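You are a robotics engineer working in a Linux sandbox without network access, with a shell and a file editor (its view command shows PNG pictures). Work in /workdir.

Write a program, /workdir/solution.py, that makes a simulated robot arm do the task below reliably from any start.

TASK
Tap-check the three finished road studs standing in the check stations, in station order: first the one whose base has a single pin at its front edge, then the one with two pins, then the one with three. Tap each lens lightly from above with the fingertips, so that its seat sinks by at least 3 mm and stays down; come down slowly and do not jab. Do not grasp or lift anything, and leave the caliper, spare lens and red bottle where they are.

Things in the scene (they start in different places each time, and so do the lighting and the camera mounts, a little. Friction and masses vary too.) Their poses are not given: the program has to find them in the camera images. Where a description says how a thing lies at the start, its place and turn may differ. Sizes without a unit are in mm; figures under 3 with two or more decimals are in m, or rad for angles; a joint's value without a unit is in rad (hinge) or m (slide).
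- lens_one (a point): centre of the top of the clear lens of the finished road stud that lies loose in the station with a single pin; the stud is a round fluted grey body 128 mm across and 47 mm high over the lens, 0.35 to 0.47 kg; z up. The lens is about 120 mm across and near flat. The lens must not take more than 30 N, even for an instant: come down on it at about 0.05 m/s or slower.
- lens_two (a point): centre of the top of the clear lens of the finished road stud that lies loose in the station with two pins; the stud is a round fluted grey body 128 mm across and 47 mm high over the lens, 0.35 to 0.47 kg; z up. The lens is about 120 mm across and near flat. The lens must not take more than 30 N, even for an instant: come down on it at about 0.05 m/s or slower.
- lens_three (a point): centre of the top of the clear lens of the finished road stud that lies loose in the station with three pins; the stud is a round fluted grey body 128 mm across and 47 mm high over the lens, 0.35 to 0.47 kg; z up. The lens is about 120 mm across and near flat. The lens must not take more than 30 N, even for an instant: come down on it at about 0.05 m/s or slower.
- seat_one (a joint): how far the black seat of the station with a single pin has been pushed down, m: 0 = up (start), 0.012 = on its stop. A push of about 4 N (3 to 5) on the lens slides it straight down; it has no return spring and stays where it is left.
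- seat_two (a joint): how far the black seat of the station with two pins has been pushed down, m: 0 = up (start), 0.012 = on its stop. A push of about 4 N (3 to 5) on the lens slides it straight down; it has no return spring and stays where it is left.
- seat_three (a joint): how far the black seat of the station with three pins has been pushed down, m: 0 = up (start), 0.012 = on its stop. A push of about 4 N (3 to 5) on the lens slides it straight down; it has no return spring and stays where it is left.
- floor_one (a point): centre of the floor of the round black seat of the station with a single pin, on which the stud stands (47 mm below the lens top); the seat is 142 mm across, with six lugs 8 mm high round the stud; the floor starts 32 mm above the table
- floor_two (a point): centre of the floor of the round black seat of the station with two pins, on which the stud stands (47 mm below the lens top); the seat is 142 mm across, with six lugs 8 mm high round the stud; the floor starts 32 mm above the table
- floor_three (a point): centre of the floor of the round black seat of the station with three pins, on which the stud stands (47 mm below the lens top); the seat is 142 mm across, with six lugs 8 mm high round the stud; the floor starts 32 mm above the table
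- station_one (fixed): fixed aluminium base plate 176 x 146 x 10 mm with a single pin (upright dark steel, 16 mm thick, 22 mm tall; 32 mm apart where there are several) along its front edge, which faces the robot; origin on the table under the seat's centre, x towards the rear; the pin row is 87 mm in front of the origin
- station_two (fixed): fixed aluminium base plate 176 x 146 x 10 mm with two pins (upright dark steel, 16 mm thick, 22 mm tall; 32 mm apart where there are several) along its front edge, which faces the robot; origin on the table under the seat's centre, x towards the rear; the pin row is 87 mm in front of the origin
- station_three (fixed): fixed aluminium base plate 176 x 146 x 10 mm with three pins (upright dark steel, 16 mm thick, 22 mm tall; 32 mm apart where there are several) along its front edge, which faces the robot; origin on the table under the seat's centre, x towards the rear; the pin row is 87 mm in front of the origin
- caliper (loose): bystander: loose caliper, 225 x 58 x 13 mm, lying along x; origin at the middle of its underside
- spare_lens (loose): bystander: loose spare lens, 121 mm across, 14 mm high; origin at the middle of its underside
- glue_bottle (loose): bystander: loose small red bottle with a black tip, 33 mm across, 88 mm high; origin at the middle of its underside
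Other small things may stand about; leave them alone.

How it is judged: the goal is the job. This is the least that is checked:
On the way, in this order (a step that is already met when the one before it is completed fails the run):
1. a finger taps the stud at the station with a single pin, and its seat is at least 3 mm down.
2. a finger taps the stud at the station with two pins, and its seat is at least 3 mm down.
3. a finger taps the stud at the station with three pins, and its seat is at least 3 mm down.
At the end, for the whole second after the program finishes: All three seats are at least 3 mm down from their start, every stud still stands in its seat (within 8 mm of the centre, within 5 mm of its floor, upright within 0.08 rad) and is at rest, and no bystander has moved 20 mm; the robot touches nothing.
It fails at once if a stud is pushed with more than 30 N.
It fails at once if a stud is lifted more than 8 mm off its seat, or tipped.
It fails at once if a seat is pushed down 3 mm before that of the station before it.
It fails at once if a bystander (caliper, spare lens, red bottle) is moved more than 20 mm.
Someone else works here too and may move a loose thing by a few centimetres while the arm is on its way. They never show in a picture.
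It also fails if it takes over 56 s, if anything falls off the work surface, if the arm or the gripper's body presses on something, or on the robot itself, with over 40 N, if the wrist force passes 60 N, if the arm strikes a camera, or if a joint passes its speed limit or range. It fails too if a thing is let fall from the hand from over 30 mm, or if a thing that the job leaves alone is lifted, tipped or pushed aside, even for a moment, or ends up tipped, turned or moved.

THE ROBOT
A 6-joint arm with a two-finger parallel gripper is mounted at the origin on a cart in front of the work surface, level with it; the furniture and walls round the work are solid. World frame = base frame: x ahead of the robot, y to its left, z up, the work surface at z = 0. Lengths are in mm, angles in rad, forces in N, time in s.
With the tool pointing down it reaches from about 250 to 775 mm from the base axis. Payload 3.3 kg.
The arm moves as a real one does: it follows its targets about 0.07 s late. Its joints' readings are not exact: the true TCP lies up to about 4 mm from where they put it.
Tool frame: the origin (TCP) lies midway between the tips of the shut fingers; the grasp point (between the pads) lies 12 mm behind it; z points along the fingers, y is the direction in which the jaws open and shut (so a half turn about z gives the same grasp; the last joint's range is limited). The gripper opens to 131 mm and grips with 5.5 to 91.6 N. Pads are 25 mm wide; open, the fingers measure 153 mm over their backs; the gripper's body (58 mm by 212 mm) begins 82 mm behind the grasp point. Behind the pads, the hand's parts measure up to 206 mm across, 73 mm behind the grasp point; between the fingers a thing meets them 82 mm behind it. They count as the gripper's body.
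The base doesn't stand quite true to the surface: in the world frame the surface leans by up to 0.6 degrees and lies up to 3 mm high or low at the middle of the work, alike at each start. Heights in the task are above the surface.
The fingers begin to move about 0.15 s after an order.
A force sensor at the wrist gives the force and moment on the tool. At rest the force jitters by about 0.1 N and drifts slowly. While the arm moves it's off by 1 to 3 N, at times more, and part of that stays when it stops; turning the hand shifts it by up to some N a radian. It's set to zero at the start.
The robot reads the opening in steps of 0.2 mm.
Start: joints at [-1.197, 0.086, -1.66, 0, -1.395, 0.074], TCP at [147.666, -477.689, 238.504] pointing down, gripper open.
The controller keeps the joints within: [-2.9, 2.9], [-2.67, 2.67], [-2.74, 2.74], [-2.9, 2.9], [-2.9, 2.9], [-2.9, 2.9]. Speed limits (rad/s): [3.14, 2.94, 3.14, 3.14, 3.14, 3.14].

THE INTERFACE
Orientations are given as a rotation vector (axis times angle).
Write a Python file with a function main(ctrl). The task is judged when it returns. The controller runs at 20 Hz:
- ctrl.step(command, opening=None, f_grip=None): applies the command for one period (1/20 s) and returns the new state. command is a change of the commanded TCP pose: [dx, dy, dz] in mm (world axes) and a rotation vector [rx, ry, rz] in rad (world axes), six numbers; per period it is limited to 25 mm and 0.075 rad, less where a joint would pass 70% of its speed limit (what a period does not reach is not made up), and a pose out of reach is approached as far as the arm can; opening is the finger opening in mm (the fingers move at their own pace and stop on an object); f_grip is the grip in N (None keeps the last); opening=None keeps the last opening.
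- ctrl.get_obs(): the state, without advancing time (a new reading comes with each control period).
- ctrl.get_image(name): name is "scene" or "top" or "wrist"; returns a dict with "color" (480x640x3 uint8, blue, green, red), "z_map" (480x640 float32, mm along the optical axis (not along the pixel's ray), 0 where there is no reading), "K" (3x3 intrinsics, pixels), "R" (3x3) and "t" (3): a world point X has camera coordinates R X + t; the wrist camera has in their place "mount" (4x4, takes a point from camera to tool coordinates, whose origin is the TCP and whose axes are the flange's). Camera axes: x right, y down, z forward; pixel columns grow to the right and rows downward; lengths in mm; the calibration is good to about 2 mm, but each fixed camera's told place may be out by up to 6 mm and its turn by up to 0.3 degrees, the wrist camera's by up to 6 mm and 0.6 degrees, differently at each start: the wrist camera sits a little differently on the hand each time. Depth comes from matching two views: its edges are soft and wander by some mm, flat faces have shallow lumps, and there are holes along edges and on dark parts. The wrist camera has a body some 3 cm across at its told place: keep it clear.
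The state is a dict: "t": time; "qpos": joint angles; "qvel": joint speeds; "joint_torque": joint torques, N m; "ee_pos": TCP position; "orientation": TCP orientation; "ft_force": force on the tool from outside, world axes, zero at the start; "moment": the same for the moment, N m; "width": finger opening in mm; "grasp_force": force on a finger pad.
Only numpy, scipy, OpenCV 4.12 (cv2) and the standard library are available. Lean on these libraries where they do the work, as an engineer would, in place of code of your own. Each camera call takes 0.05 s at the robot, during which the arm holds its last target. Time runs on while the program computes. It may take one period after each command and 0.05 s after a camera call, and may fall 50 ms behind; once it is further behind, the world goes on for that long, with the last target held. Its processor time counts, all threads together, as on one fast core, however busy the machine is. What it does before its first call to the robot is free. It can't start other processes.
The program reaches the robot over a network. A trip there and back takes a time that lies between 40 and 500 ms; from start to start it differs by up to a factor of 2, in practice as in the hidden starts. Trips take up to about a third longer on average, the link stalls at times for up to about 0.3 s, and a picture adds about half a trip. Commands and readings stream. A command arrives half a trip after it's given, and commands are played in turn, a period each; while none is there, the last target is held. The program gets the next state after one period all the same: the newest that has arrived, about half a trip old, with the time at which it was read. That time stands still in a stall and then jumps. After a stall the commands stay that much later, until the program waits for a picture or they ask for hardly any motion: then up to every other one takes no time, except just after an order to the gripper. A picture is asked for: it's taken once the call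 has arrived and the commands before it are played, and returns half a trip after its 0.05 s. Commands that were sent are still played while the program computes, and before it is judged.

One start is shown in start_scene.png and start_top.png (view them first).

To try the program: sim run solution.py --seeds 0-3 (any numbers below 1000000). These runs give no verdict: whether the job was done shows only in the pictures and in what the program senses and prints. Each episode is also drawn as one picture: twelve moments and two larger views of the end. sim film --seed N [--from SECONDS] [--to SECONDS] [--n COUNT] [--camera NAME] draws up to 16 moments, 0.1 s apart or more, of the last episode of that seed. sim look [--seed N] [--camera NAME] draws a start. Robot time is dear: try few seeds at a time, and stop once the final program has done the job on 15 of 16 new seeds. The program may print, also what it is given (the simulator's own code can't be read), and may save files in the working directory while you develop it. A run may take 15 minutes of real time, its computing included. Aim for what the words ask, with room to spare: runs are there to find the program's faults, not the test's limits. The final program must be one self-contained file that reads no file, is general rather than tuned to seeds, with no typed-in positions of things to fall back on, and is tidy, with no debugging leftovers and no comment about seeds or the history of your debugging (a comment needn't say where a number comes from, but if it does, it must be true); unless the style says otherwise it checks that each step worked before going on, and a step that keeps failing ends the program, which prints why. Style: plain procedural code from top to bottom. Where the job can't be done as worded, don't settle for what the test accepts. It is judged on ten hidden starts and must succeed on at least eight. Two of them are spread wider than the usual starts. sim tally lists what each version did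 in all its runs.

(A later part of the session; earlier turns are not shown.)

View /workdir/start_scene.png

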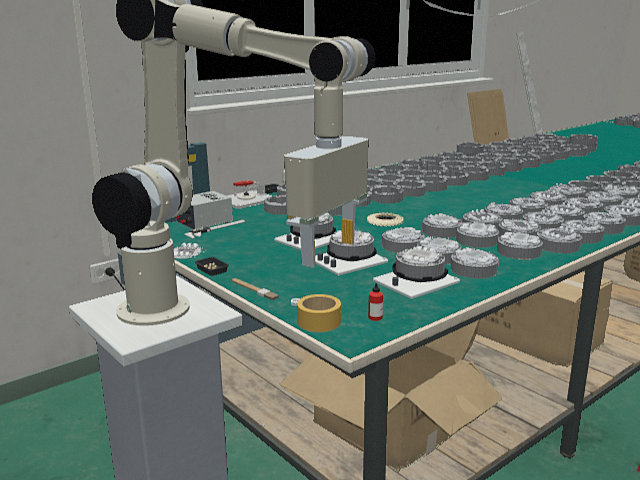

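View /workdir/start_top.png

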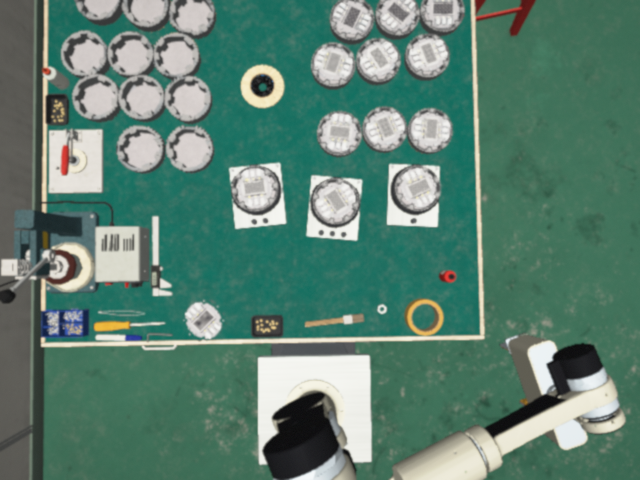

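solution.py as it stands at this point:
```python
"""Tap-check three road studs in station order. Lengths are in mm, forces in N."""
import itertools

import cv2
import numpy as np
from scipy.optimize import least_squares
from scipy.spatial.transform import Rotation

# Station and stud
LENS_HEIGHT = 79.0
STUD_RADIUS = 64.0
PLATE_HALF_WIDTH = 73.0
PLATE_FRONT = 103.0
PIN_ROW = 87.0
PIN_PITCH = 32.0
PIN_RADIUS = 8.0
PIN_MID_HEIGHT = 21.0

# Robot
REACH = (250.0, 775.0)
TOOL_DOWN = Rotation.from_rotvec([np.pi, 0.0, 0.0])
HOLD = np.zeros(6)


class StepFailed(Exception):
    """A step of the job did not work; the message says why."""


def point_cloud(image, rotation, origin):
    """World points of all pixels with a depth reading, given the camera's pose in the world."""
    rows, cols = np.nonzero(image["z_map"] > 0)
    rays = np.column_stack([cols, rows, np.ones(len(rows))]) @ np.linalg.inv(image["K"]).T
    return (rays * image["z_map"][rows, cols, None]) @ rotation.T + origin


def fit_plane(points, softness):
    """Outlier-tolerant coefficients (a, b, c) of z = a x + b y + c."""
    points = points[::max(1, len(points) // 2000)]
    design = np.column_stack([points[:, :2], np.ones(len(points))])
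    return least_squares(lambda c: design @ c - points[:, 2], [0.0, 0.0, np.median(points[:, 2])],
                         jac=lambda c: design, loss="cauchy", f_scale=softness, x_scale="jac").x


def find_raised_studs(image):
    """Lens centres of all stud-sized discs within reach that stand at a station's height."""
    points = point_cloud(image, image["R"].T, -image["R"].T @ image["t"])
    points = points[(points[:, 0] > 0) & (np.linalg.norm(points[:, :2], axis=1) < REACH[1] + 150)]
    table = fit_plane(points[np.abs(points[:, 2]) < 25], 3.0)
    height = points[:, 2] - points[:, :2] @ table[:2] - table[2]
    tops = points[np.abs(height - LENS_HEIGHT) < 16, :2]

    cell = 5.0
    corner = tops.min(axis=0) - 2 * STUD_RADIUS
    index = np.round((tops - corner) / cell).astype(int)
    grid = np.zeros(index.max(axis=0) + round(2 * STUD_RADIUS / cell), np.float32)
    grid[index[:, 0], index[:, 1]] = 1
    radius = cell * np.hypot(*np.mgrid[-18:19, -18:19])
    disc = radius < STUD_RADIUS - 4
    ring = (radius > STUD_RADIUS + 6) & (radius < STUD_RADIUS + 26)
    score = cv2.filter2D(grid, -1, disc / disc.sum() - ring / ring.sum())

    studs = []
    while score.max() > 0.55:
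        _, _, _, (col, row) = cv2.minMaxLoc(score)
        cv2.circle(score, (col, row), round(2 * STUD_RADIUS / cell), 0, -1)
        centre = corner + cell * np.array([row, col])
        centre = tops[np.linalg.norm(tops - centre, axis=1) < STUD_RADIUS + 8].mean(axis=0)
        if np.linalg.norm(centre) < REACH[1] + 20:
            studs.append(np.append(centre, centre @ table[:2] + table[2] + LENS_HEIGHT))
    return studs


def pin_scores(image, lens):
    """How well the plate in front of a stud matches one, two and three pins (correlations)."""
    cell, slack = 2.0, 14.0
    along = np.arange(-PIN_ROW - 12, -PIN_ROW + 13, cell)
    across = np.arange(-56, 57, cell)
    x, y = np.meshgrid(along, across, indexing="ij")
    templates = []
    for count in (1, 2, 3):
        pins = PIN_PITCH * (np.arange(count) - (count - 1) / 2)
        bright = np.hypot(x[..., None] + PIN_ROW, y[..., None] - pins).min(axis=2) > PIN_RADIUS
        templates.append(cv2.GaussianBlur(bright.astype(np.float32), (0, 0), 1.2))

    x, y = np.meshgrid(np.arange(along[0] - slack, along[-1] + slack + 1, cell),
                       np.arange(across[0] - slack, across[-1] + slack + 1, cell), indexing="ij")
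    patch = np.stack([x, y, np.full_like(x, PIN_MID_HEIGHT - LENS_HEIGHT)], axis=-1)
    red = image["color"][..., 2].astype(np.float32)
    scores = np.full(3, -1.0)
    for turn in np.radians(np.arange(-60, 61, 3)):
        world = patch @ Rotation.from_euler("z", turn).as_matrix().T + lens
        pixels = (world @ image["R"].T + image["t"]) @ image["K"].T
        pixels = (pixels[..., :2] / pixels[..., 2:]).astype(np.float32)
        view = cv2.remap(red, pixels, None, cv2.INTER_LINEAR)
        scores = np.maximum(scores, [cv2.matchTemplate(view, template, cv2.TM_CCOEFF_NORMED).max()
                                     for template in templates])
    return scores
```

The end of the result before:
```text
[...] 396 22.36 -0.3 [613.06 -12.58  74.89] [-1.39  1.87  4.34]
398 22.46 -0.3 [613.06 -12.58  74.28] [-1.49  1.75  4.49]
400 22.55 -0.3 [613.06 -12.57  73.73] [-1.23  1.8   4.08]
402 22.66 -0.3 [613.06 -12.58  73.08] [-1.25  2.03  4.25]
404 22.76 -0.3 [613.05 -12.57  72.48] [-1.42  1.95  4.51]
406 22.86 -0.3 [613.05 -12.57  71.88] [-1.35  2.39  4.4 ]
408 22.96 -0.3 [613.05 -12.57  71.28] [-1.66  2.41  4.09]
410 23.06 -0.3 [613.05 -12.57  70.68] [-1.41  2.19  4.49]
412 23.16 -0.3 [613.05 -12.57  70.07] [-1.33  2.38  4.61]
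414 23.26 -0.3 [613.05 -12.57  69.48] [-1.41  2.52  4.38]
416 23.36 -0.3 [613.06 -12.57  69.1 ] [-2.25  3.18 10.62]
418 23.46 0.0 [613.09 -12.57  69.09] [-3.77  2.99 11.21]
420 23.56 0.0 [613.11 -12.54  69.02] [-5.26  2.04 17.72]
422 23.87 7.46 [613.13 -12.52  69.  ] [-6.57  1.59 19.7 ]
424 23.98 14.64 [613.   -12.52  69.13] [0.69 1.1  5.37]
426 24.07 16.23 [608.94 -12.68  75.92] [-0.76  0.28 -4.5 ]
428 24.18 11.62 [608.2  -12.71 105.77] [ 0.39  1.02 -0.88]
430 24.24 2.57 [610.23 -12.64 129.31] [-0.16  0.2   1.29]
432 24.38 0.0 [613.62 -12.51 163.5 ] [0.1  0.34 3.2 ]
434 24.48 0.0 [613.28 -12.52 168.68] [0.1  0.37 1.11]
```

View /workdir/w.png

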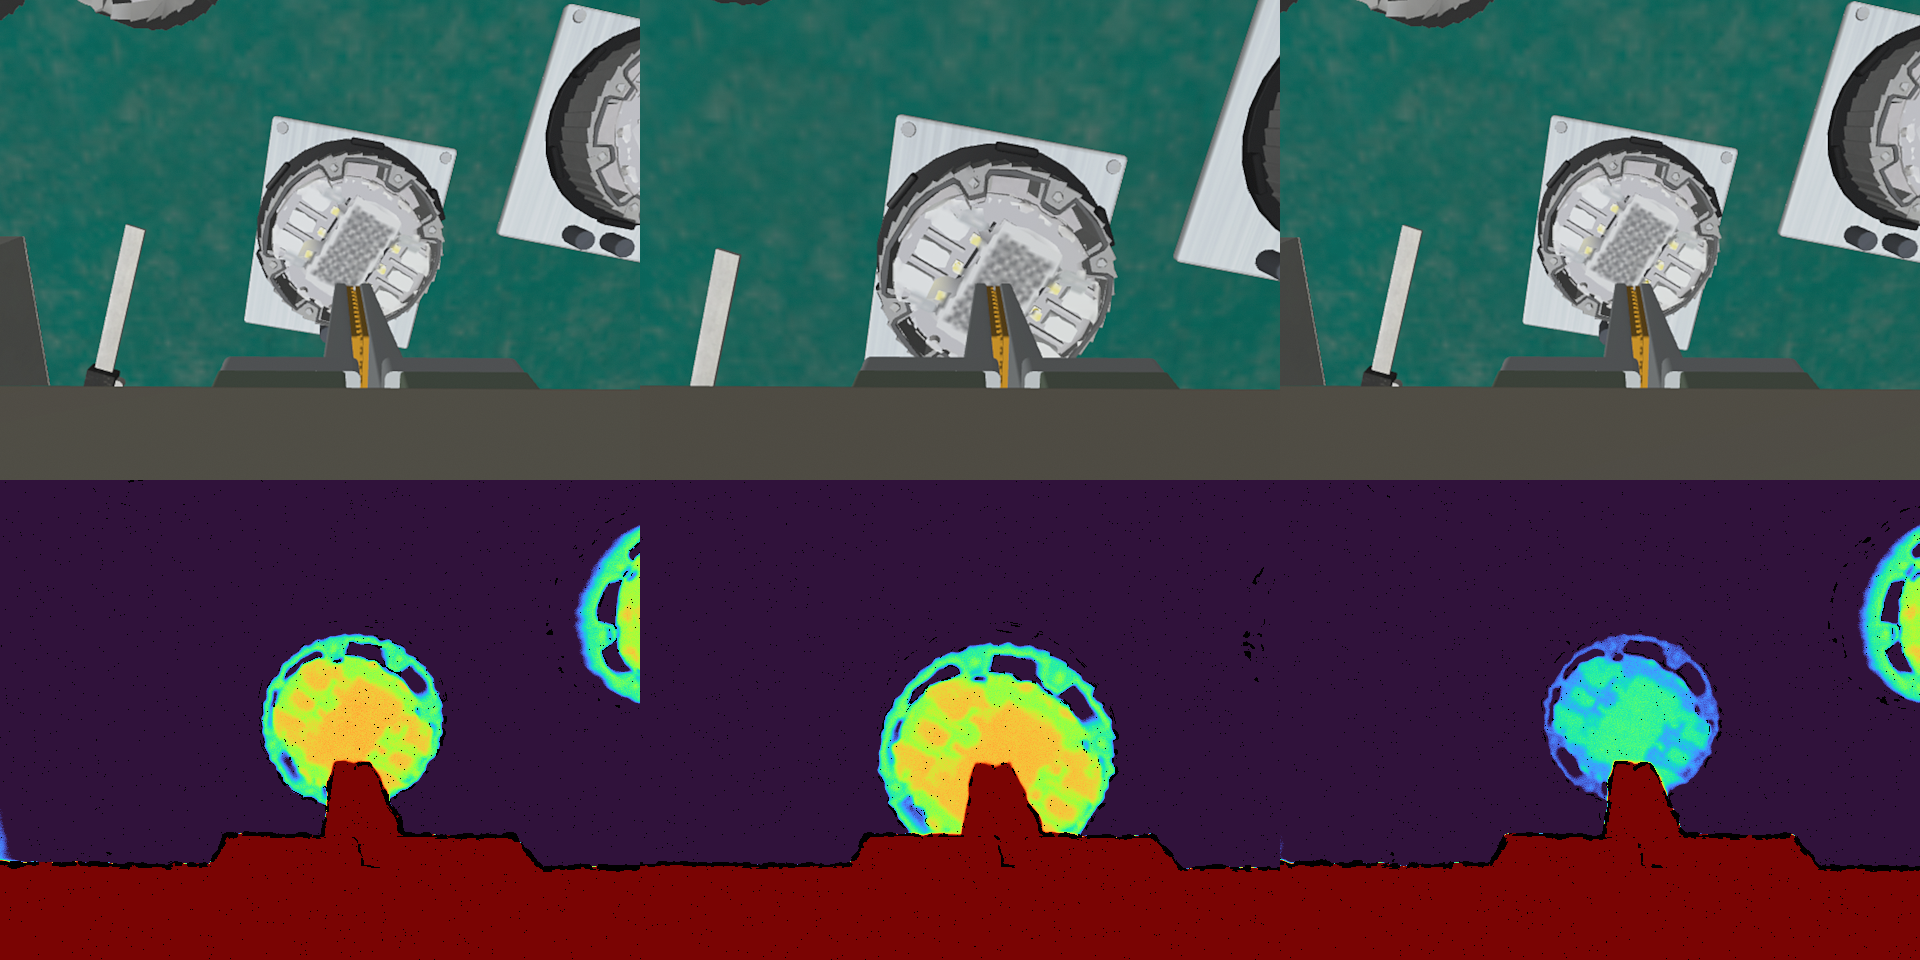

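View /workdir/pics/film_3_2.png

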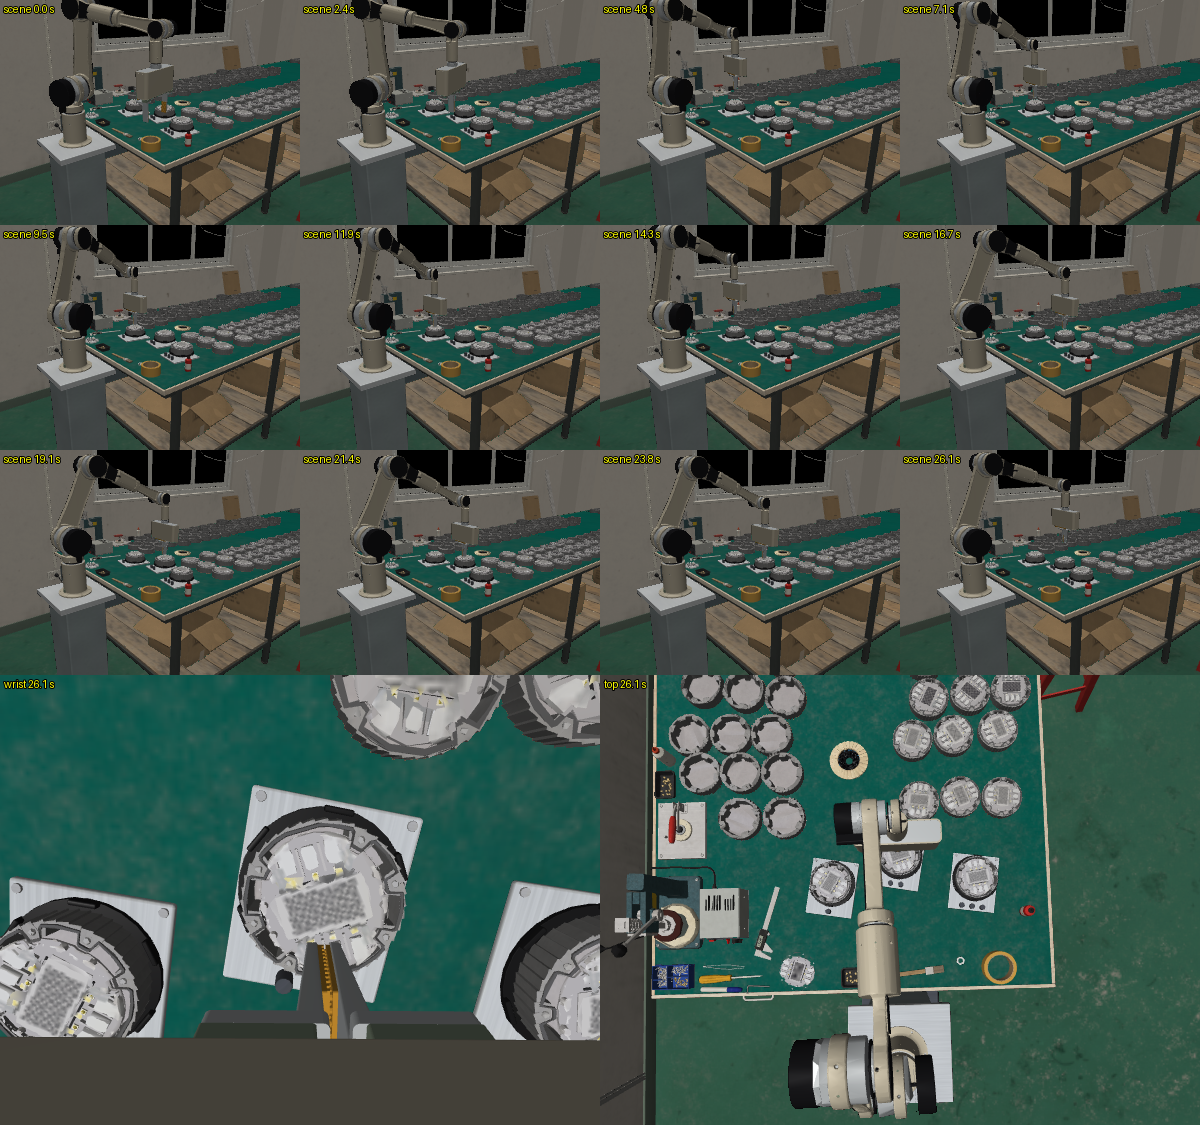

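```bash
cd /workdir; python3 - <<'E'
s=open('solution.py').read()
body=s[s.index('def point_cloud'):]
head='''"""Tap-check three road studs in station order. Lengths are in mm, forces in N.

The top camera finds the stations and counts their pins. At each one the wrist camera measures the
lens, the shut fingers creep down until they feel it and push it part of the seat's travel, and the
wrist camera then confirms that it has stayed down.
"""
import cv2
import numpy as np
from scipy.optimize import least_squares, linear_sum_assignment
from scipy.spatial.transform import Rotation

# Station and stud
LENS_HEIGHT = 79.0
STUD_RADIUS = 64.0
PIN_ROW = 87.0
PIN_PITCH = 32.0
PIN_RADIUS = 8.0
PIN_MID_HEIGHT = 21.0
MIN_PIN_SCORE = 0.65

# Motion; steps are per control period
REACH = 775.0
TOOL_DOWN = Rotation.from_rotvec([np.pi, 0.0, 0.0])
VIEW_OFFSET = np.array([-25.0, 0.0, 90.0])  # from the lens; keeps the fingers out of its picture
TRAVEL_STEP = 10.0
TURN_STEP = 0.03
NEAR_STEP = 3.0
CREEP_STEP = 0.35
ARRIVAL_TOLERANCE = 6.0

# Tap
CREEP_START = 16.0  # above the lens as seen
SEARCH_DEPTH = 12.0  # below the lens as seen
MAX_LEAD = 4.0  # of the target over the last reading: bounds the overrun on a slow link
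TOUCH_FORCE = 1.8
ABORT_FORCE = 9.0
SINK_AIM = 7.5  # well past the 3 mm asked for and well short of the stop at 12 mm
SINK_ENOUGH = 4.5
ATTEMPTS = 3


'''
body=body.replace('REACH[1]','REACH')
body=body.replace('''    tops = points[np.abs(height - LENS_HEIGHT) < 16, :2]
''','''    tops = points[np.abs(height - LENS_HEIGHT) < 16, :2]
    if len(tops) == 0:
        return []
''')
tail='''

def find_stations(ctrl):
    """Lens centres of the stations with one, two and three pins, in that order."""
    for _ in range(ATTEMPTS):
        image = ctrl.get_image("top")
        studs = find_raised_studs(image)
        if len(studs) < 3:
            continue
        scores = np.array([pin_scores(image, stud) for stud in studs])
        counts, chosen = linear_sum_assignment(scores.T, maximize=True)
        if (scores[chosen, counts].min() > MIN_PIN_SCORE
                and np.array_equal(scores[chosen].argmax(axis=1), counts)):
            return [studs[i] for i in chosen]
    raise RuntimeError("the top camera does not show three stations with one, two and three pins")


def hold(ctrl, periods):
    """Keep the target for some periods and return the states read meanwhile."""
    return [ctrl.step(np.zeros(6)) for _ in range(periods)]


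def move(ctrl, target, goal, step, turn=(0.0, 0.0, 0.0)):
    """Ease the commanded position `target` (updated in place) to `goal`, arcing round the base."""
    start, end = (np.array([np.hypot(x, y), np.arctan2(y, x), z]) for x, y, z in (target, goal))
    periods = int(max(np.linalg.norm(goal - target) / step, np.linalg.norm(turn) / TURN_STEP, 10))
    shares = (1 - np.cos(np.linspace(0, np.pi, periods + 1))) / 2
    for previous, share in zip(shares, shares[1:]):
        radius, bearing, z = start + share * (end - start)
        point = np.array([radius * np.cos(bearing), radius * np.sin(bearing), z])
        ctrl.step(np.concatenate([point - target, np.multiply(turn, share - previous)]))
        target[:] = point


def settle(ctrl, target):
    """Wait until the readings show the arm standing at the commanded position."""
    for _ in range(15):
        states = hold(ctrl, 4)
        first, last = states[0], states[-1]
        if (last["t"] - first["t"] > 0.1
                and np.linalg.norm(last["ee_pos"] - first["ee_pos"]) < 0.7
                and np.linalg.norm(last["ee_pos"] - target) < ARRIVAL_TOLERANCE):
            return states
    raise RuntimeError(f"the arm did not come to rest at {target.round()}")


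def measure_lens(ctrl, target, guess):
    """Centre of the top of the lens near `guess`, from the wrist camera."""
    for _ in range(ATTEMPTS):
        settle(ctrl, target)
        image = ctrl.get_image("wrist")
        state = ctrl.get_obs()
        tool = Rotation.from_rotvec(state["orientation"]).as_matrix()
        points = point_cloud(image, tool @ image["mount"][:3, :3],
                             tool @ image["mount"][:3, 3] + state["ee_pos"])
        points = points[np.abs(points[:, 2] - (guess[2] - 5)) < 25]
        centre = guess[:2]
        for _ in range(3):
            stud = points[np.linalg.norm(points[:, :2] - centre, axis=1) < STUD_RADIUS + 10]
            if len(stud) < 5000:
                break
            centre = np.percentile(stud[:, :2], [2, 98], axis=0).mean(axis=0)
        else:
            middle = stud[np.linalg.norm(stud[:, :2] - centre, axis=1) < 18]
            if len(middle) > 300:
                return np.append(centre, np.median(middle[:, 2]))
    raise RuntimeError(f"the wrist camera does not show a lens near {guess.round()}")


def press(ctrl, target, lens, depth):
    """Creep down to the lens and push it `depth` beyond the first touch; say if it was felt."""
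    zero = np.median([state["ft_force"][2] for state in settle(ctrl, target) + hold(ctrl, 4)])
    bottom = lens[2] - SEARCH_DEPTH
    state = ctrl.get_obs()
    loaded = []
    touched = False
    deadline = state["t"] + 10.0
    while state["t"] < deadline and target[2] > bottom + 0.01:
        lowest = max(bottom, state["ee_pos"][2] - MAX_LEAD)
        drop = np.clip(target[2] - lowest, 0.0, CREEP_STEP)
        previous, state = state, ctrl.step([0.0, 0.0, -drop, 0.0, 0.0, 0.0])
        target[2] -= drop
        force = state["ft_force"][2] - zero
        if force > ABORT_FORCE:
            return True
        if not touched and state["t"] > previous["t"]:
            loaded = loaded + [state["ee_pos"][2]] if force > TOUCH_FORCE else []
            if len(loaded) == 3:
                touched = True
                bottom = loaded[0] - depth
    hold(ctrl, 3)
    return touched


def tap_station(ctrl, target, lens):
    """From the viewing position, tap until the lens is seen to have sunk; return by how much."""
    view = target.copy()
    lens = measure_lens(ctrl, target, lens)
    start_height = lens[2]
    sunk = 0.0
    for _ in range(ATTEMPTS):
        move(ctrl, target, lens + [0.0, 0.0, CREEP_START], NEAR_STEP)
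        touched = press(ctrl, target, lens, SINK_AIM - sunk)
        move(ctrl, target, target + [0.0, 0.0, CREEP_START], NEAR_STEP)
        move(ctrl, target, view, 2 * NEAR_STEP)
        lens = measure_lens(ctrl, target, lens)
        sunk = max(0.0, start_height - lens[2])
        if sunk >= SINK_ENOUGH:
            return sunk
    raise RuntimeError(f"the seat sank only {sunk:.1f} mm in {ATTEMPTS} taps"
                       + ("" if touched else ", and the fingers felt no lens"))


def main(ctrl):
    try:
        lenses = find_stations(ctrl)
        state = ctrl.step(np.zeros(6), opening=0.0, f_grip=20.0)
        target = np.array(state["ee_pos"], dtype=float)
        turn = (TOOL_DOWN * Rotation.from_rotvec(state["orientation"]).inv()).as_rotvec()
        for number, lens in enumerate(lenses, start=1):
            move(ctrl, target, lens + VIEW_OFFSET, TRAVEL_STEP, turn)
            turn = np.zeros(3)
            if settle(ctrl, target)[-1]["width"] > 5.0:
                raise RuntimeError("the fingers did not shut")
            sunk = tap_station(ctrl, target, lens)
            print(f"Station {number}: tapped, the seat stays {sunk:.1f} mm down.")
    except RuntimeError as reason:
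        print(f"Stopped: {reason}.")
'''
open('solution.py','w').write(head+body+tail)
E
cat > wrap.txt <<'E'


import pickle, time
_main, _press, _measure, _ps = main, press, measure_lens, pin_scores
LOG=[]
class C:
    def __init__(s,c): s.c=c
    def step(s,c,**k):
        o=s.c.step(c,**k);LOG.append((np.array(c),o));return o
    def get_obs(s): return s.c.get_obs()
    def get_image(s,n): return s.c.get_image(n)
def pin_scores(i,l):
    r=_ps(i,l)
    if r.max()>.45: print('  stud',l.round(),r.round(2))
    return r
MARK=[]
def press(ctrl,target,lens,depth):
    n=len(LOG);r=_press(ctrl,target,lens,depth);MARK.append((n,len(LOG),lens.copy(),target.copy(),r));return r
def main(ctrl):
    LOG.clear();MARK.clear()
    _main(C(ctrl))
    for n,m,lens,tg,r in MARK:
        L=[o for c,o in LOG[n:m+22]];z=np.array([o['ee_pos'][2] for o in L]);f=np.array([o['ft_force'][2] for o in L])
        k=z.argmin();j=next(i for i in range(len(z)) if z[i]<lens[2]+17.5)+12;f=f-np.median(f[j:j+5]);i=j+np.argmax(f[j:k+1]>1.8)
        print('  lens',lens.round(1),'felt',r,'touch-lens %.1f travel %.1f cmd-z %.1f freeF %.1f..%.1f pushF %.1f max %.1f dur %.1f'%(z[i]-lens[2],z[i]-z[k],tg[2]-z[k],f[j:i-1].min(),f[j:i-1].max(),np.median(f[i:k]),f[i:k+1].max(),L[k]['t']-L[i]['t']))
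    pickle.dump((LOG,MARK),open('l_%d.pkl'%int(time.time()*1000),'wb'))
E
cat solution.py wrap.txt > dbg.py; sim run dbg.py --seeds 3-6
```

```text
seed 3: ran (36.11 s, 1.18 s of it while the program computed)
  peaks (forces smoothed over 0.04 s; joint_speed as a share of its limit): {'wrist_N': 4.47, 'joint_speed': 0.22}
  printed:
      stud [502.  45.  79.] [0.89 0.55 0.42]
      stud [487. 329.  80.] [0.47 0.66 0.94]
      stud [ 459. -241.   78.] [0.59 0.93 0.67]
    Station 1: tapped, the seat stays 7.8 mm down.
    Station 2: tapped, the seat stays 7.9 mm down.
    Station 3: tapped, the seat stays 7.8 mm down.
      lens [507.7  45.8  86.1] felt True touch-lens -4.8 travel 7.2 cmd-z -0.3 freeF -0.5..0.3 pushF 4.0 max 4.4 dur 1.2
      lens [ 465.1 -239.1   84.4] felt True touch-lens -4.7 travel 7.2 cmd-z -0.3 freeF -0.4..0.5 pushF 4.3 max 4.6 dur 1.2
      lens [496.1 325.7  86.1] felt True touch-lens -4.8 travel 7.2 cmd-z -0.3 freeF -0.2..0.4 pushF 4.0 max 4.2 dur 1.3
seed 4: ran (31.79 s, 0.68 s of it while the program computed)
  peaks (forces smoothed over 0.04 s; joint_speed as a share of its limit): {'wrist_N': 4.44, 'joint_speed': 0.21}
  printed:
      stud [ 496. -340.   77.] [0.49 0.72 0.94]
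      stud [ 582. -112.   79.] [0.63 0.96 0.72]
      stud [542. 173.  81.] [0.93 0.58 0.43]
    Station 1: tapped, the seat stays 8.0 mm down.
    Station 2: tapped, the seat stays 7.8 mm down.
    Station 3: tapped, the seat stays 8.2 mm down.
      lens [550.9 162.6  78.4] felt True touch-lens 3.4 travel 7.2 cmd-z -0.3 freeF -0.1..0.5 pushF 4.4 max 4.7 dur 1.1
      lens [ 594.6 -121.7   76.6] felt True touch-lens 3.5 travel 7.2 cmd-z -0.3 freeF -0.3..0.5 pushF 4.1 max 4.3 dur 1.3
      lens [ 504.6 -350.8   74.6] felt True touch-lens 3.4 travel 7.2 cmd-z -0.3 freeF -0.4..0.3 pushF 3.7 max 3.9 dur 1.1
seed 5: ran (33.92 s, 1.2 s of it while the program computed)
  peaks (forces smoothed over 0.04 s; joint_speed as a share of its limit): {'wrist_N': 4.77, 'joint_speed': 0.19}
  printed:
      stud [ 497. -279.   83.] [0.94 0.58 0.44]
      stud [529. 307.  87.] [0.59 0.91 0.63]
      stud [432.  53.  85.] [0.49 0.68 0.95]
    Station 1: tapped, the seat stays 7.9 mm down.
    Station 2: tapped, the seat stays 7.4 mm down.
    Station 3: tapped, the seat stays 8.0 mm down.
      lens [ 508.4 -284.7   80. ] felt True touch-lens -0.5 travel 7.2 cmd-z -0.3 freeF -0.3..0.3 pushF 3.9 max 4.2 dur 1.2
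      lens [541.4 298.8  82.9] felt True touch-lens -0.4 travel 7.2 cmd-z -0.3 freeF -0.3..0.5 pushF 4.6 max 4.8 dur 1.2
      lens [444.3  45.9  81. ] felt True touch-lens -0.8 travel 7.2 cmd-z -0.3 freeF -0.3..0.3 pushF 3.8 max 4.0 dur 1.1
seed 6: ran (34.91 s, 1.15 s of it while the program computed)
  peaks (forces smoothed over 0.04 s; joint_speed as a share of its limit): {'wrist_N': 4.97, 'joint_speed': 0.2}
  printed:
      stud [529. 327.  80.] [0.58 0.94 0.65]
      stud [ 475. -201.   77.] [0.92 0.57 0.43]
      stud [464.  50.  78.] [0.46 0.69 0.92]
    Station 1: tapped, the seat stays 7.7 mm down.
    Station 2: tapped, the seat stays 7.6 mm down.
    Station 3: tapped, the seat stays 7.6 mm down.
      lens [ 482.5 -204.6   85.2] felt True touch-lens -4.8 travel 7.2 cmd-z -0.3 freeF -0.5..0.4 pushF 4.5 max 4.8 dur 1.2
      lens [535.9 320.8  86.6] felt True touch-lens -5.0 travel 7.2 cmd-z -0.3 freeF -0.4..0.5 pushF 3.9 max 4.1 dur 1.1
      lens [469.2  47.6  86.4] felt True touch-lens -4.9 travel 7.2 cmd-z -0.3 freeF -0.5..0.4 pushF 4.5 max 4.9 dur 1.2
seed 3 drawn, picture: /workdir/pics/film_7_3.png
seed 4 drawn, picture: /workdir/pics/film_7_4.png
seed 5 drawn, picture: /workdir/pics/film_7_5.png
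seed 6 drawn, picture: /workdir/pics/film_7_6.png
4 run
```

```bash
cd /workdir; python3 - <<'E'
import pickle,glob,numpy as np
for f in sorted(glob.glob('l_*.pkl')):
    L,M=pickle.load(open(f,'rb'))
    c=np.cumsum([x[0][:3] for x in L],0)+L[0][1]['ee_pos'];p=np.array([x[1]['ee_pos'] for x in L]);t=np.array([x[1]['t'] for x in L])
    lag=min(range(25),key=lambda k:np.abs(c[:len(c)-k]-p[k:]).mean())
    print('lag periods',lag,'steps',len(L),[(round(t[n],1),round(t[m-1],1)) for n,m,*_ in M],t[-1])
E
sim film --seed 5 --from 7 --to 13 --n 6 --camera wrist;sim film --help
```

```text
lag periods 4 steps 566 [(np.float64(6.9), np.float64(10.5)), (np.float64(16.0), np.float64(19.7)), (np.float64(24.9), np.float64(28.5))] 30.0833
lag periods 4 steps 625 [(np.float64(5.4), np.float64(10.1)), (np.float64(16.8), np.float64(21.6)), (np.float64(26.7), np.float64(31.7))] 33.2833
lag periods 3 steps 604 [(np.float64(5.7), np.float64(9.8)), (np.float64(16.9), np.float64(21.0)), (np.float64(26.6), np.float64(30.8))] 32.425
lag periods 4 steps 642 [(np.float64(6.4), np.float64(11.2)), (np.float64(16.6), np.float64(21.3)), (np.float64(28.2), np.float64(32.9))] 34.525
picture: /workdir/pics/part_0_5.png
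usage: sim film [-h] [--seed SEED] [--from START] [--to STOP] [--n N]
                [--camera CAMERA]

options:
  -h, --help       show this help message and exit
  --seed SEED
  --from START
  --to STOP
  --n N
  --camera CAMERA
```

View /workdir/pics/part_0_5.png

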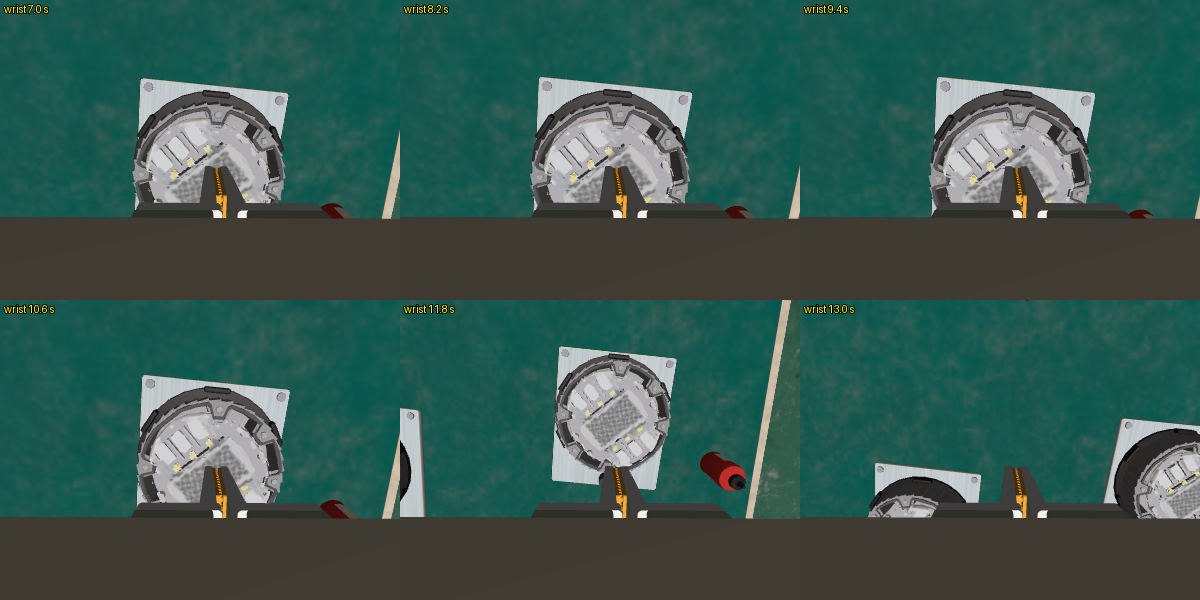

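```bash
cd /workdir; sim run solution.py --seeds 100-107
```

```text
seed 100: ran (32.63 s, 0.51 s of it while the program computed)
  peaks (forces smoothed over 0.04 s; joint_speed as a share of its limit): {'wrist_N': 4.6, 'joint_speed': 0.18}
  printed:
    Station 1: tapped, the seat stays 8.1 mm down.
    Station 2: tapped, the seat stays 8.0 mm down.
    Station 3: tapped, the seat stays 7.7 mm down.
seed 101: ran (33.03 s, 0.42 s of it while the program computed)
  peaks (forces smoothed over 0.04 s; joint_speed as a share of its limit): {'wrist_N': 4.55, 'joint_speed': 0.19}
  printed:
    Station 1: tapped, the seat stays 8.0 mm down.
    Station 2: tapped, the seat stays 8.0 mm down.
    Station 3: tapped, the seat stays 7.2 mm down.
seed 102: ran (32.56 s, 0.65 s of it while the program computed)
  peaks (forces smoothed over 0.04 s; joint_speed as a share of its limit): {'wrist_N': 4.95, 'joint_speed': 0.22}
  printed:
    Station 1: tapped, the seat stays 7.6 mm down.
    Station 2: tapped, the seat stays 7.9 mm down.
    Station 3: tapped, the seat stays 7.1 mm down.
seed 103: ran (32.26 s, 0.49 s of it while the program computed)
  peaks (forces smoothed over 0.04 s; joint_speed as a share of its limit): {'wrist_N': 5.02, 'joint_speed': 0.22}
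  printed:
    Station 1: tapped, the seat stays 7.7 mm down.
    Station 2: tapped, the seat stays 7.1 mm down.
    Station 3: tapped, the seat stays 7.4 mm down.
seed 104: ran (36.31 s, 0.4 s of it while the program computed)
  peaks (forces smoothed over 0.04 s; joint_speed as a share of its limit): {'wrist_N': 5.02, 'joint_speed': 0.21}
  printed:
    Station 1: tapped, the seat stays 7.8 mm down.
    Station 2: tapped, the seat stays 8.0 mm down.
    Station 3: tapped, the seat stays 7.9 mm down.
seed 105: ran (34.33 s, 0.42 s of it while the program computed)
  peaks (forces smoothed over 0.04 s; joint_speed as a share of its limit): {'wrist_N': 4.74, 'joint_speed': 0.22}
  printed:
    Station 1: tapped, the seat stays 6.9 mm down.
    Station 2: tapped, the seat stays 7.3 mm down.
    Station 3: tapped, the seat stays 7.9 mm down.
seed 106: ran (34.33 s, 0.62 s of it while the program computed)
  peaks (forces smoothed over 0.04 s; joint_speed as a share of its limit): {'wrist_N': 5.01, 'joint_speed': 0.2}
  printed:
    Station 1: tapped, the seat stays 7.7 mm down.
    Station 2: tapped, the seat stays 7.6 mm down.
    Station 3: tapped, the seat stays 7.6 mm down.
seed 107: ran (31.4 s, 0.33 s of it while the program computed)
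  peaks (forces smoothed over 0.04 s; joint_speed as a share of its limit): {'wrist_N': 4.91, 'joint_speed': 0.21}
  printed:
    Station 1: tapped, the seat stays 7.9 mm down.
    Station 2: tapped, the seat stays 8.0 mm down.
    Station 3: tapped, the seat stays 7.7 mm down.
seed 100 drawn, picture: /workdir/pics/film_15_100.png
seed 101 drawn, picture: /workdir/pics/film_15_101.png
seed 102 drawn, picture: /workdir/pics/film_15_102.png
seed 103 drawn, picture: /workdir/pics/film_15_103.png
seed 104 drawn, picture: /workdir/pics/film_15_104.png
seed 105 drawn, picture: /workdir/pics/film_15_105.png
seed 106 drawn, picture: /workdir/pics/film_15_106.png
seed 107 drawn, picture: /workdir/pics/film_15_107.png
8 run
```

```bash
cd /workdir; sim run solution.py --seeds 108-115 | grep -v drawn; sim tally
for s in $(seq 100 115); do sim look --seed $s --camera top >/dev/null; done
python3 - <<'E'
import cv2,glob,numpy as np
for h in (0,1):
  T=[]
  for s in range(100+8*h,108+8*h):
    e=cv2.imread(glob.glob(f'pics/film_*_{s}.png')[0])[675:,600:];e=cv2.resize(e,(640,480))[140:360,100:500]
    a=cv2.imread(f'pics/look_{s}.png')[140:360,100:500].copy();cv2.putText(a,str(s),(5,18),0,.6,(0,255,255),2)
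    T.append(np.hstack([a,e]))
  cv2.imwrite(f'cmp{h}.png',np.vstack([np.hstack(T[i:i+2]) for i in range(0,8,2)]))
E
```

View /workdir/cmp0.png

View /workdir/cmp1.png

```text
seed 108: ran (30.45 s, 0.64 s of it while the program computed)
  peaks (forces smoothed over 0.04 s; joint_speed as a share of its limit): {'wrist_N': 4.29, 'joint_speed': 0.19}
  printed:
    Station 1: tapped, the seat stays 7.4 mm down.
    Station 2: tapped, the seat stays 7.6 mm down.
    Station 3: tapped, the seat stays 8.0 mm down.
seed 109: ran (35.37 s, 0.75 s of it while the program computed)
  peaks (forces smoothed over 0.04 s; joint_speed as a share of its limit): {'wrist_N': 4.74, 'joint_speed': 0.21}
  printed:
    Station 1: tapped, the seat stays 7.5 mm down.
    Station 2: tapped, the seat stays 7.9 mm down.
    Station 3: tapped, the seat stays 7.9 mm down.
seed 110: ran (34.49 s, 0.88 s of it while the program computed)
  peaks (forces smoothed over 0.04 s; joint_speed as a share of its limit): {'wrist_N': 4.36, 'joint_speed': 0.17}
  printed:
    Station 1: tapped, the seat stays 7.7 mm down.
    Station 2: tapped, the seat stays 8.1 mm down.
    Station 3: tapped, the seat stays 7.7 mm down.
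seed 111: ran (33.49 s, 1.03 s of it while the program computed)
  peaks (forces smoothed over 0.04 s; joint_speed as a share of its limit): {'wrist_N': 5.05, 'joint_speed': 0.24}
  printed:
    Station 1: tapped, the seat stays 7.5 mm down.
    Station 2: tapped, the seat stays 7.6 mm down.
    Station 3: tapped, the seat stays 7.6 mm down.
seed 112: ran (36.41 s, 0.72 s of it while the program computed)
  peaks (forces smoothed over 0.04 s; joint_speed as a share of its limit): {'wrist_N': 4.52, 'joint_speed': 0.22}
  printed:
    Station 1: tapped, the seat stays 7.4 mm down.
    Station 2: tapped, the seat stays 7.5 mm down.
    Station 3: tapped, the seat stays 7.5 mm down.
seed 113: ran (36.18 s, 1.01 s of it while the program computed)
  peaks (forces smoothed over 0.04 s; joint_speed as a share of its limit): {'wrist_N': 4.87, 'joint_speed': 0.23}
  printed:
    Station 1: tapped, the seat stays 7.2 mm down.
    Station 2: tapped, the seat stays 7.2 mm down.
    Station 3: tapped, the seat stays 7.9 mm down.
seed 114: ran (33.68 s, 0.72 s of it while the program computed)
  peaks (forces smoothed over 0.04 s; joint_speed as a share of its limit): {'wrist_N': 5.07, 'joint_speed': 0.22}
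  printed:
    Station 1: tapped, the seat stays 7.4 mm down.
    Station 2: tapped, the seat stays 7.1 mm down.
    Station 3: tapped, the seat stays 7.2 mm down.
seed 115: ran (30.8 s, 0.99 s of it while the program computed)
  peaks (forces smoothed over 0.04 s; joint_speed as a share of its limit): {'wrist_N': 5.07, 'joint_speed': 0.23}
  printed:
    Station 1: tapped, the seat stays 7.2 mm down.
    Station 2: tapped, the seat stays 8.1 mm down.
    Station 3: tapped, the seat stays 7.9 mm down.
8 run
version 1, grab.py: 2 runs, on seeds 0-1; peak wrist force 0 N, highest fall 0 mm, largest shift of a thing to be left alone 0 mm
version 2, ex.py: 1 runs, on seeds 2; peak wrist force 20 N, highest fall 0 mm, largest shift of a thing to be left alone 0 mm
version 3, dbg.py: 4 runs, on seeds 3-6; peak wrist force 5 N, highest fall 0 mm, largest shift of a thing to be left alone 0 mm
version 4, solution.py as it stands: 16 runs, on seeds 100-115; peak wrist force 5 N, highest fall 0 mm, largest shift of a thing to be left alone 0 mm
[ WARN:0@0.045] global loadsave.cpp:275 findDecoder imread_('pics/look_100.png'): can't open/read file: check file path/integrity
Traceback (most recent call last):
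  File "<stdin>", line 6, in <module>
TypeError: 'NoneType' object is not subscriptable
```

```text
The path /workdir/cmp0.png does not exist. Please provide a valid path.
```

```text
The path /workdir/cmp1.png does not exist. Please provide a valid path.
```

```bash
cd /workdir; python3 - <<'E'
import cv2,glob,numpy as np,subprocess
def pic(c): return cv2.imread(subprocess.run(c,shell=True,capture_output=True,text=True).stdout.split()[-1])
for h in (0,1):
  T=[]
  for s in range(100+8*h,108+8*h):
    e=cv2.imread(glob.glob(f'pics/film_*_{s}.png')[0])[675:,600:]
    a=pic(f'sim look --seed {s} --camera top')
    b=pic(f'sim film --seed {s} --from 9 --to 9.1 --n 1 --camera top')
    if s==100: print(b.shape)
    b=b[:,:b.shape[0]*4//3]
    t=np.hstack([cv2.resize(x,(640,480))[130:350,110:510] for x in(a,b,e)]);cv2.putText(t,str(s),(5,18),0,.6,(0,255,255),2)
    T.append(t)
  cv2.imwrite(f'cmp{h}.png',np.vstack(T))
E
```

View /workdir/cmp0.png

View /workdir/cmp1.png

```text
(450, 1200, 3)
```

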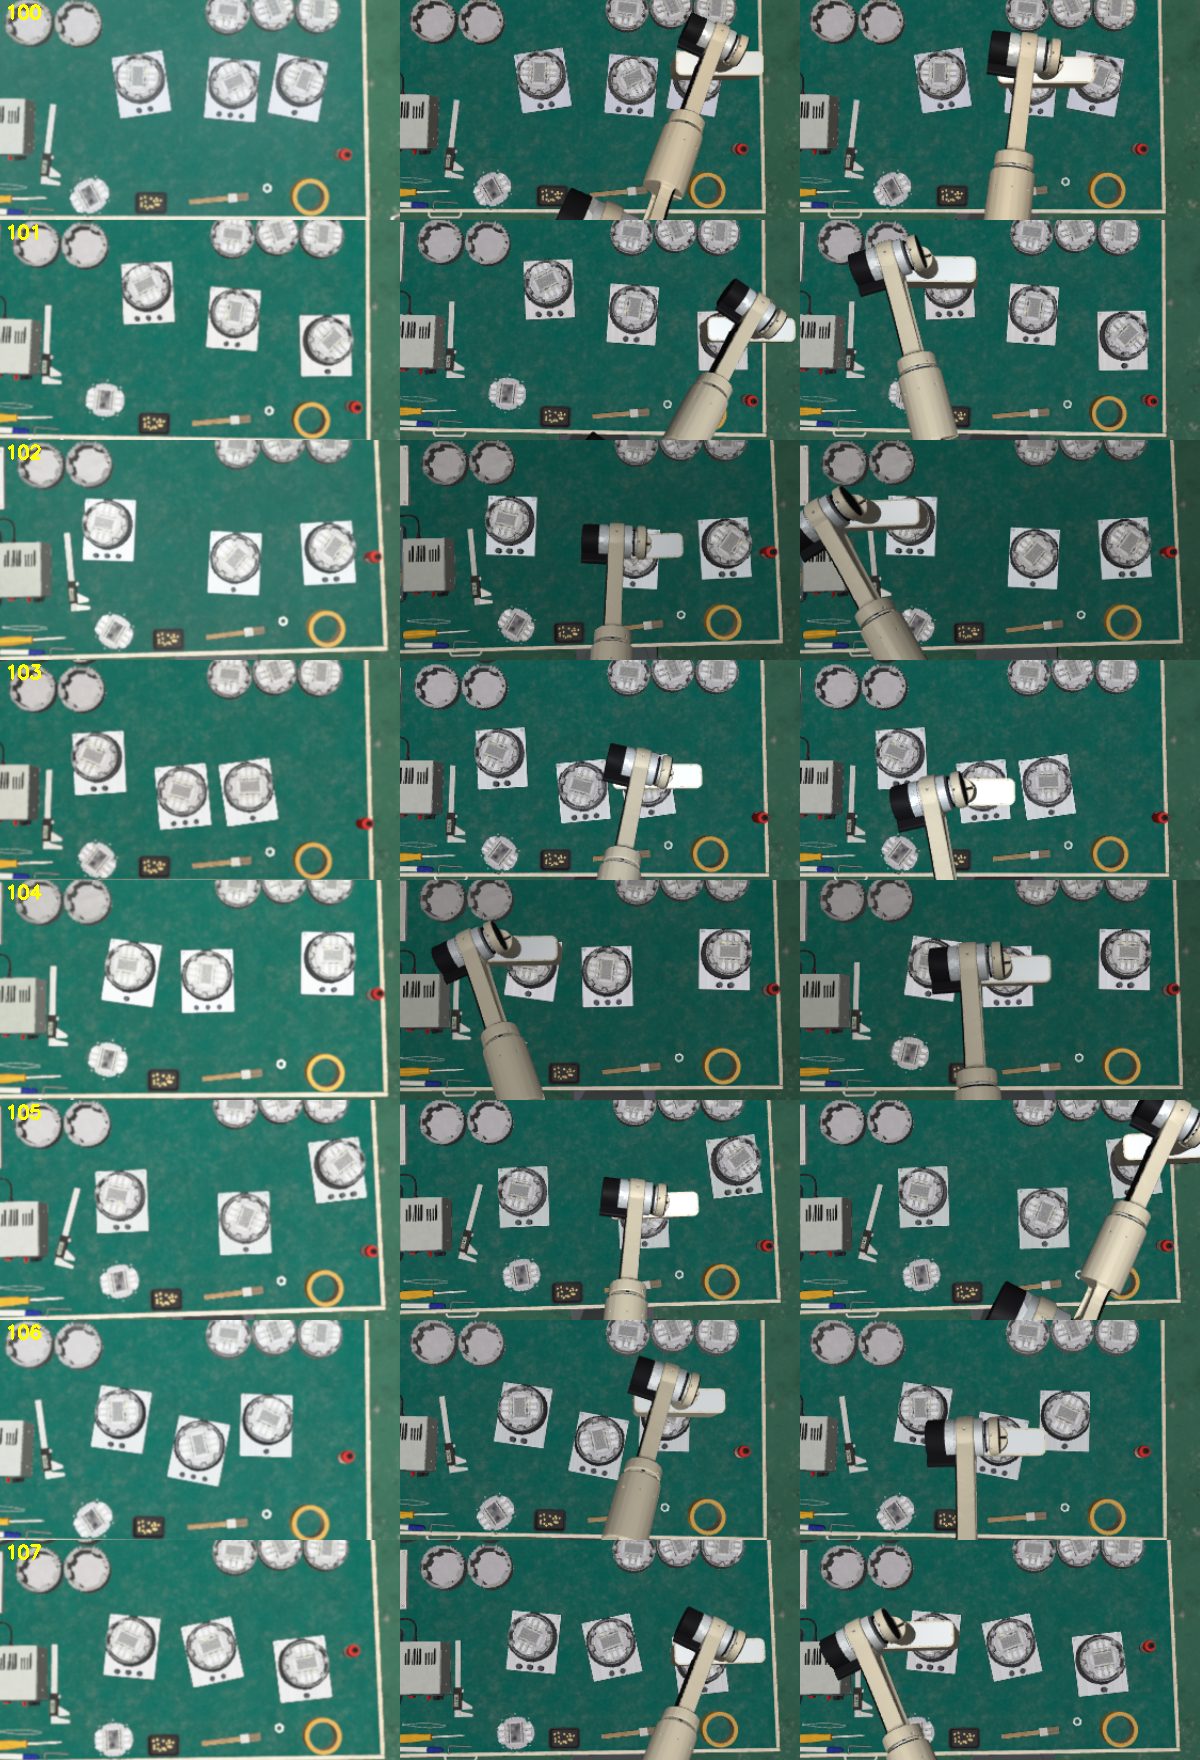

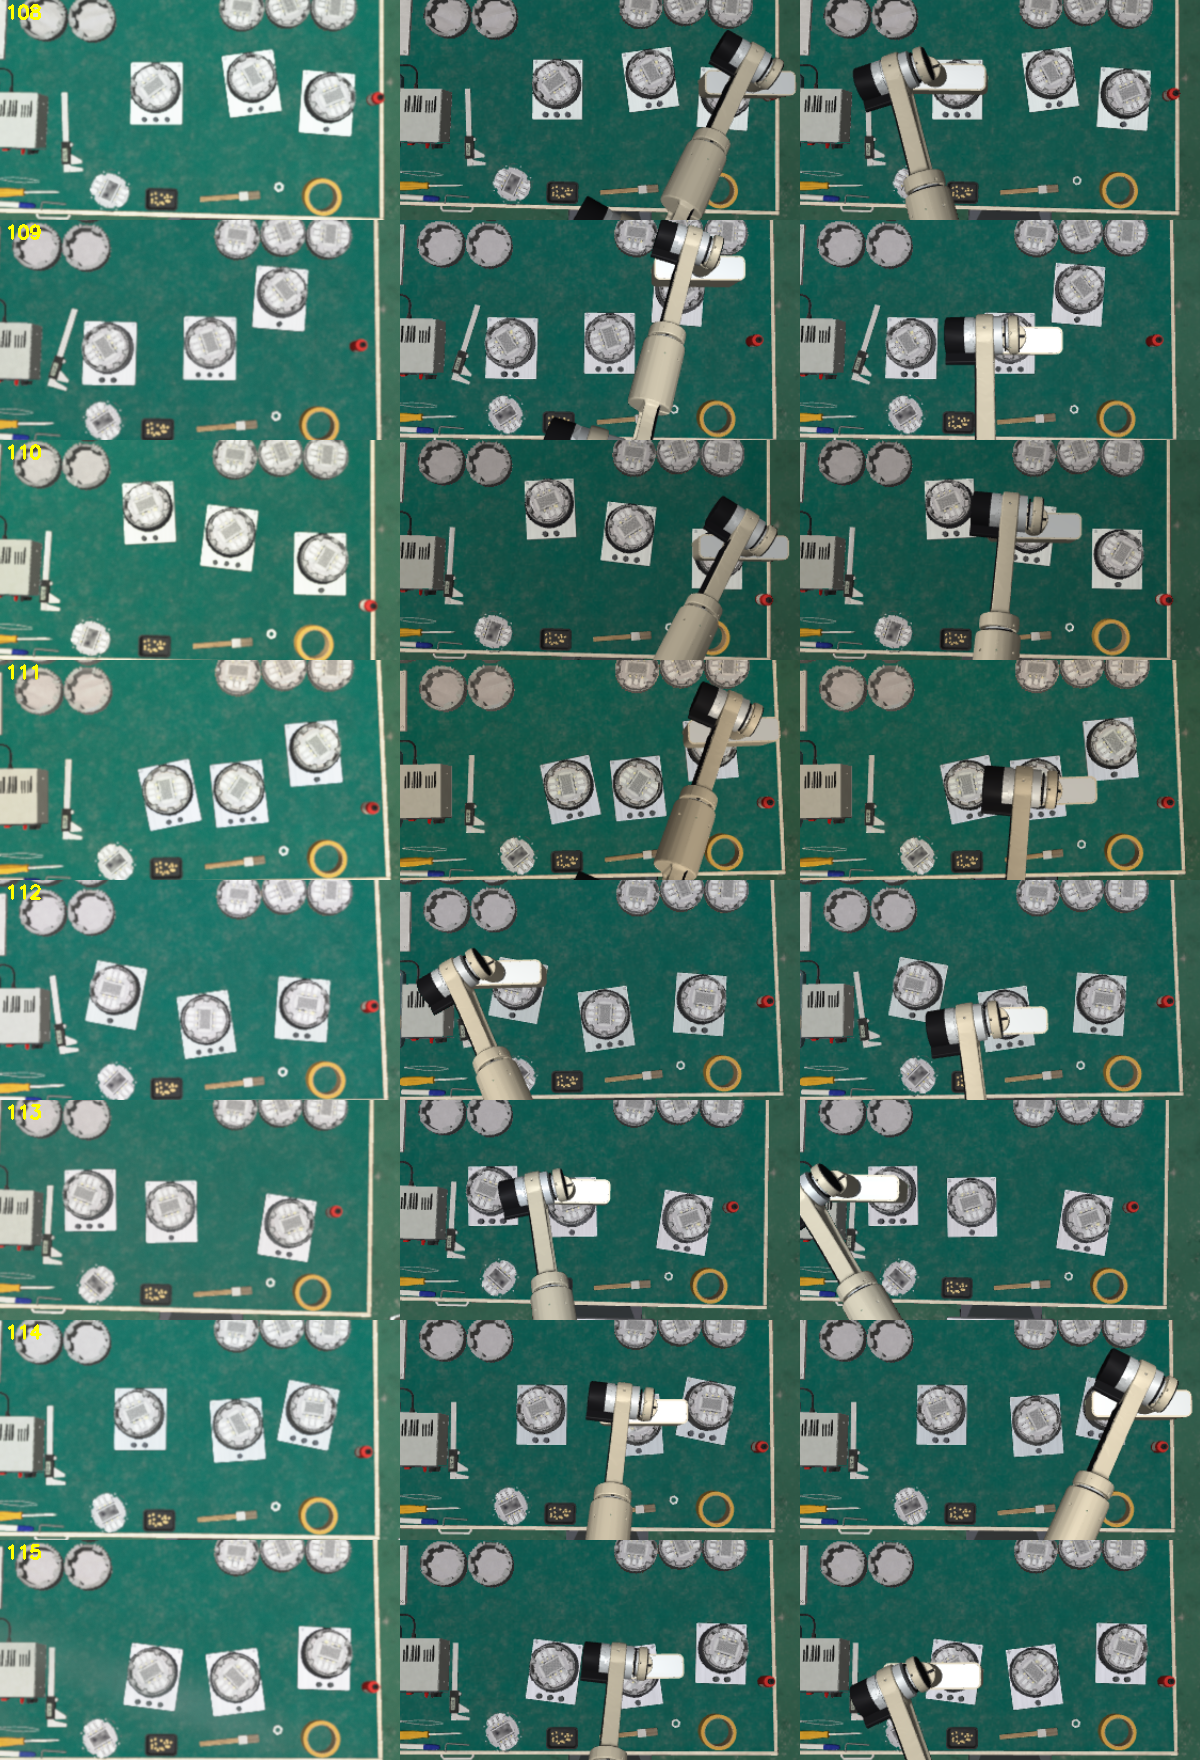

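```bash
cd /workdir; rm -rf g_*.pkl e_*.pkl l_*.pkl grab.py ex.py dbg.py wrap.txt t1.py v.py m.png d.png w.png cmp?.png __pycache__; ls; sim tally | tail -1
```

```text
pics
solution.py
start_scene.png
start_top.png
version 4, solution.py as it stands: 16 runs, on seeds 100-115; peak wrist force 5 N, highest fall 0 mm, largest shift of a thing to be left alone 0 mm
```

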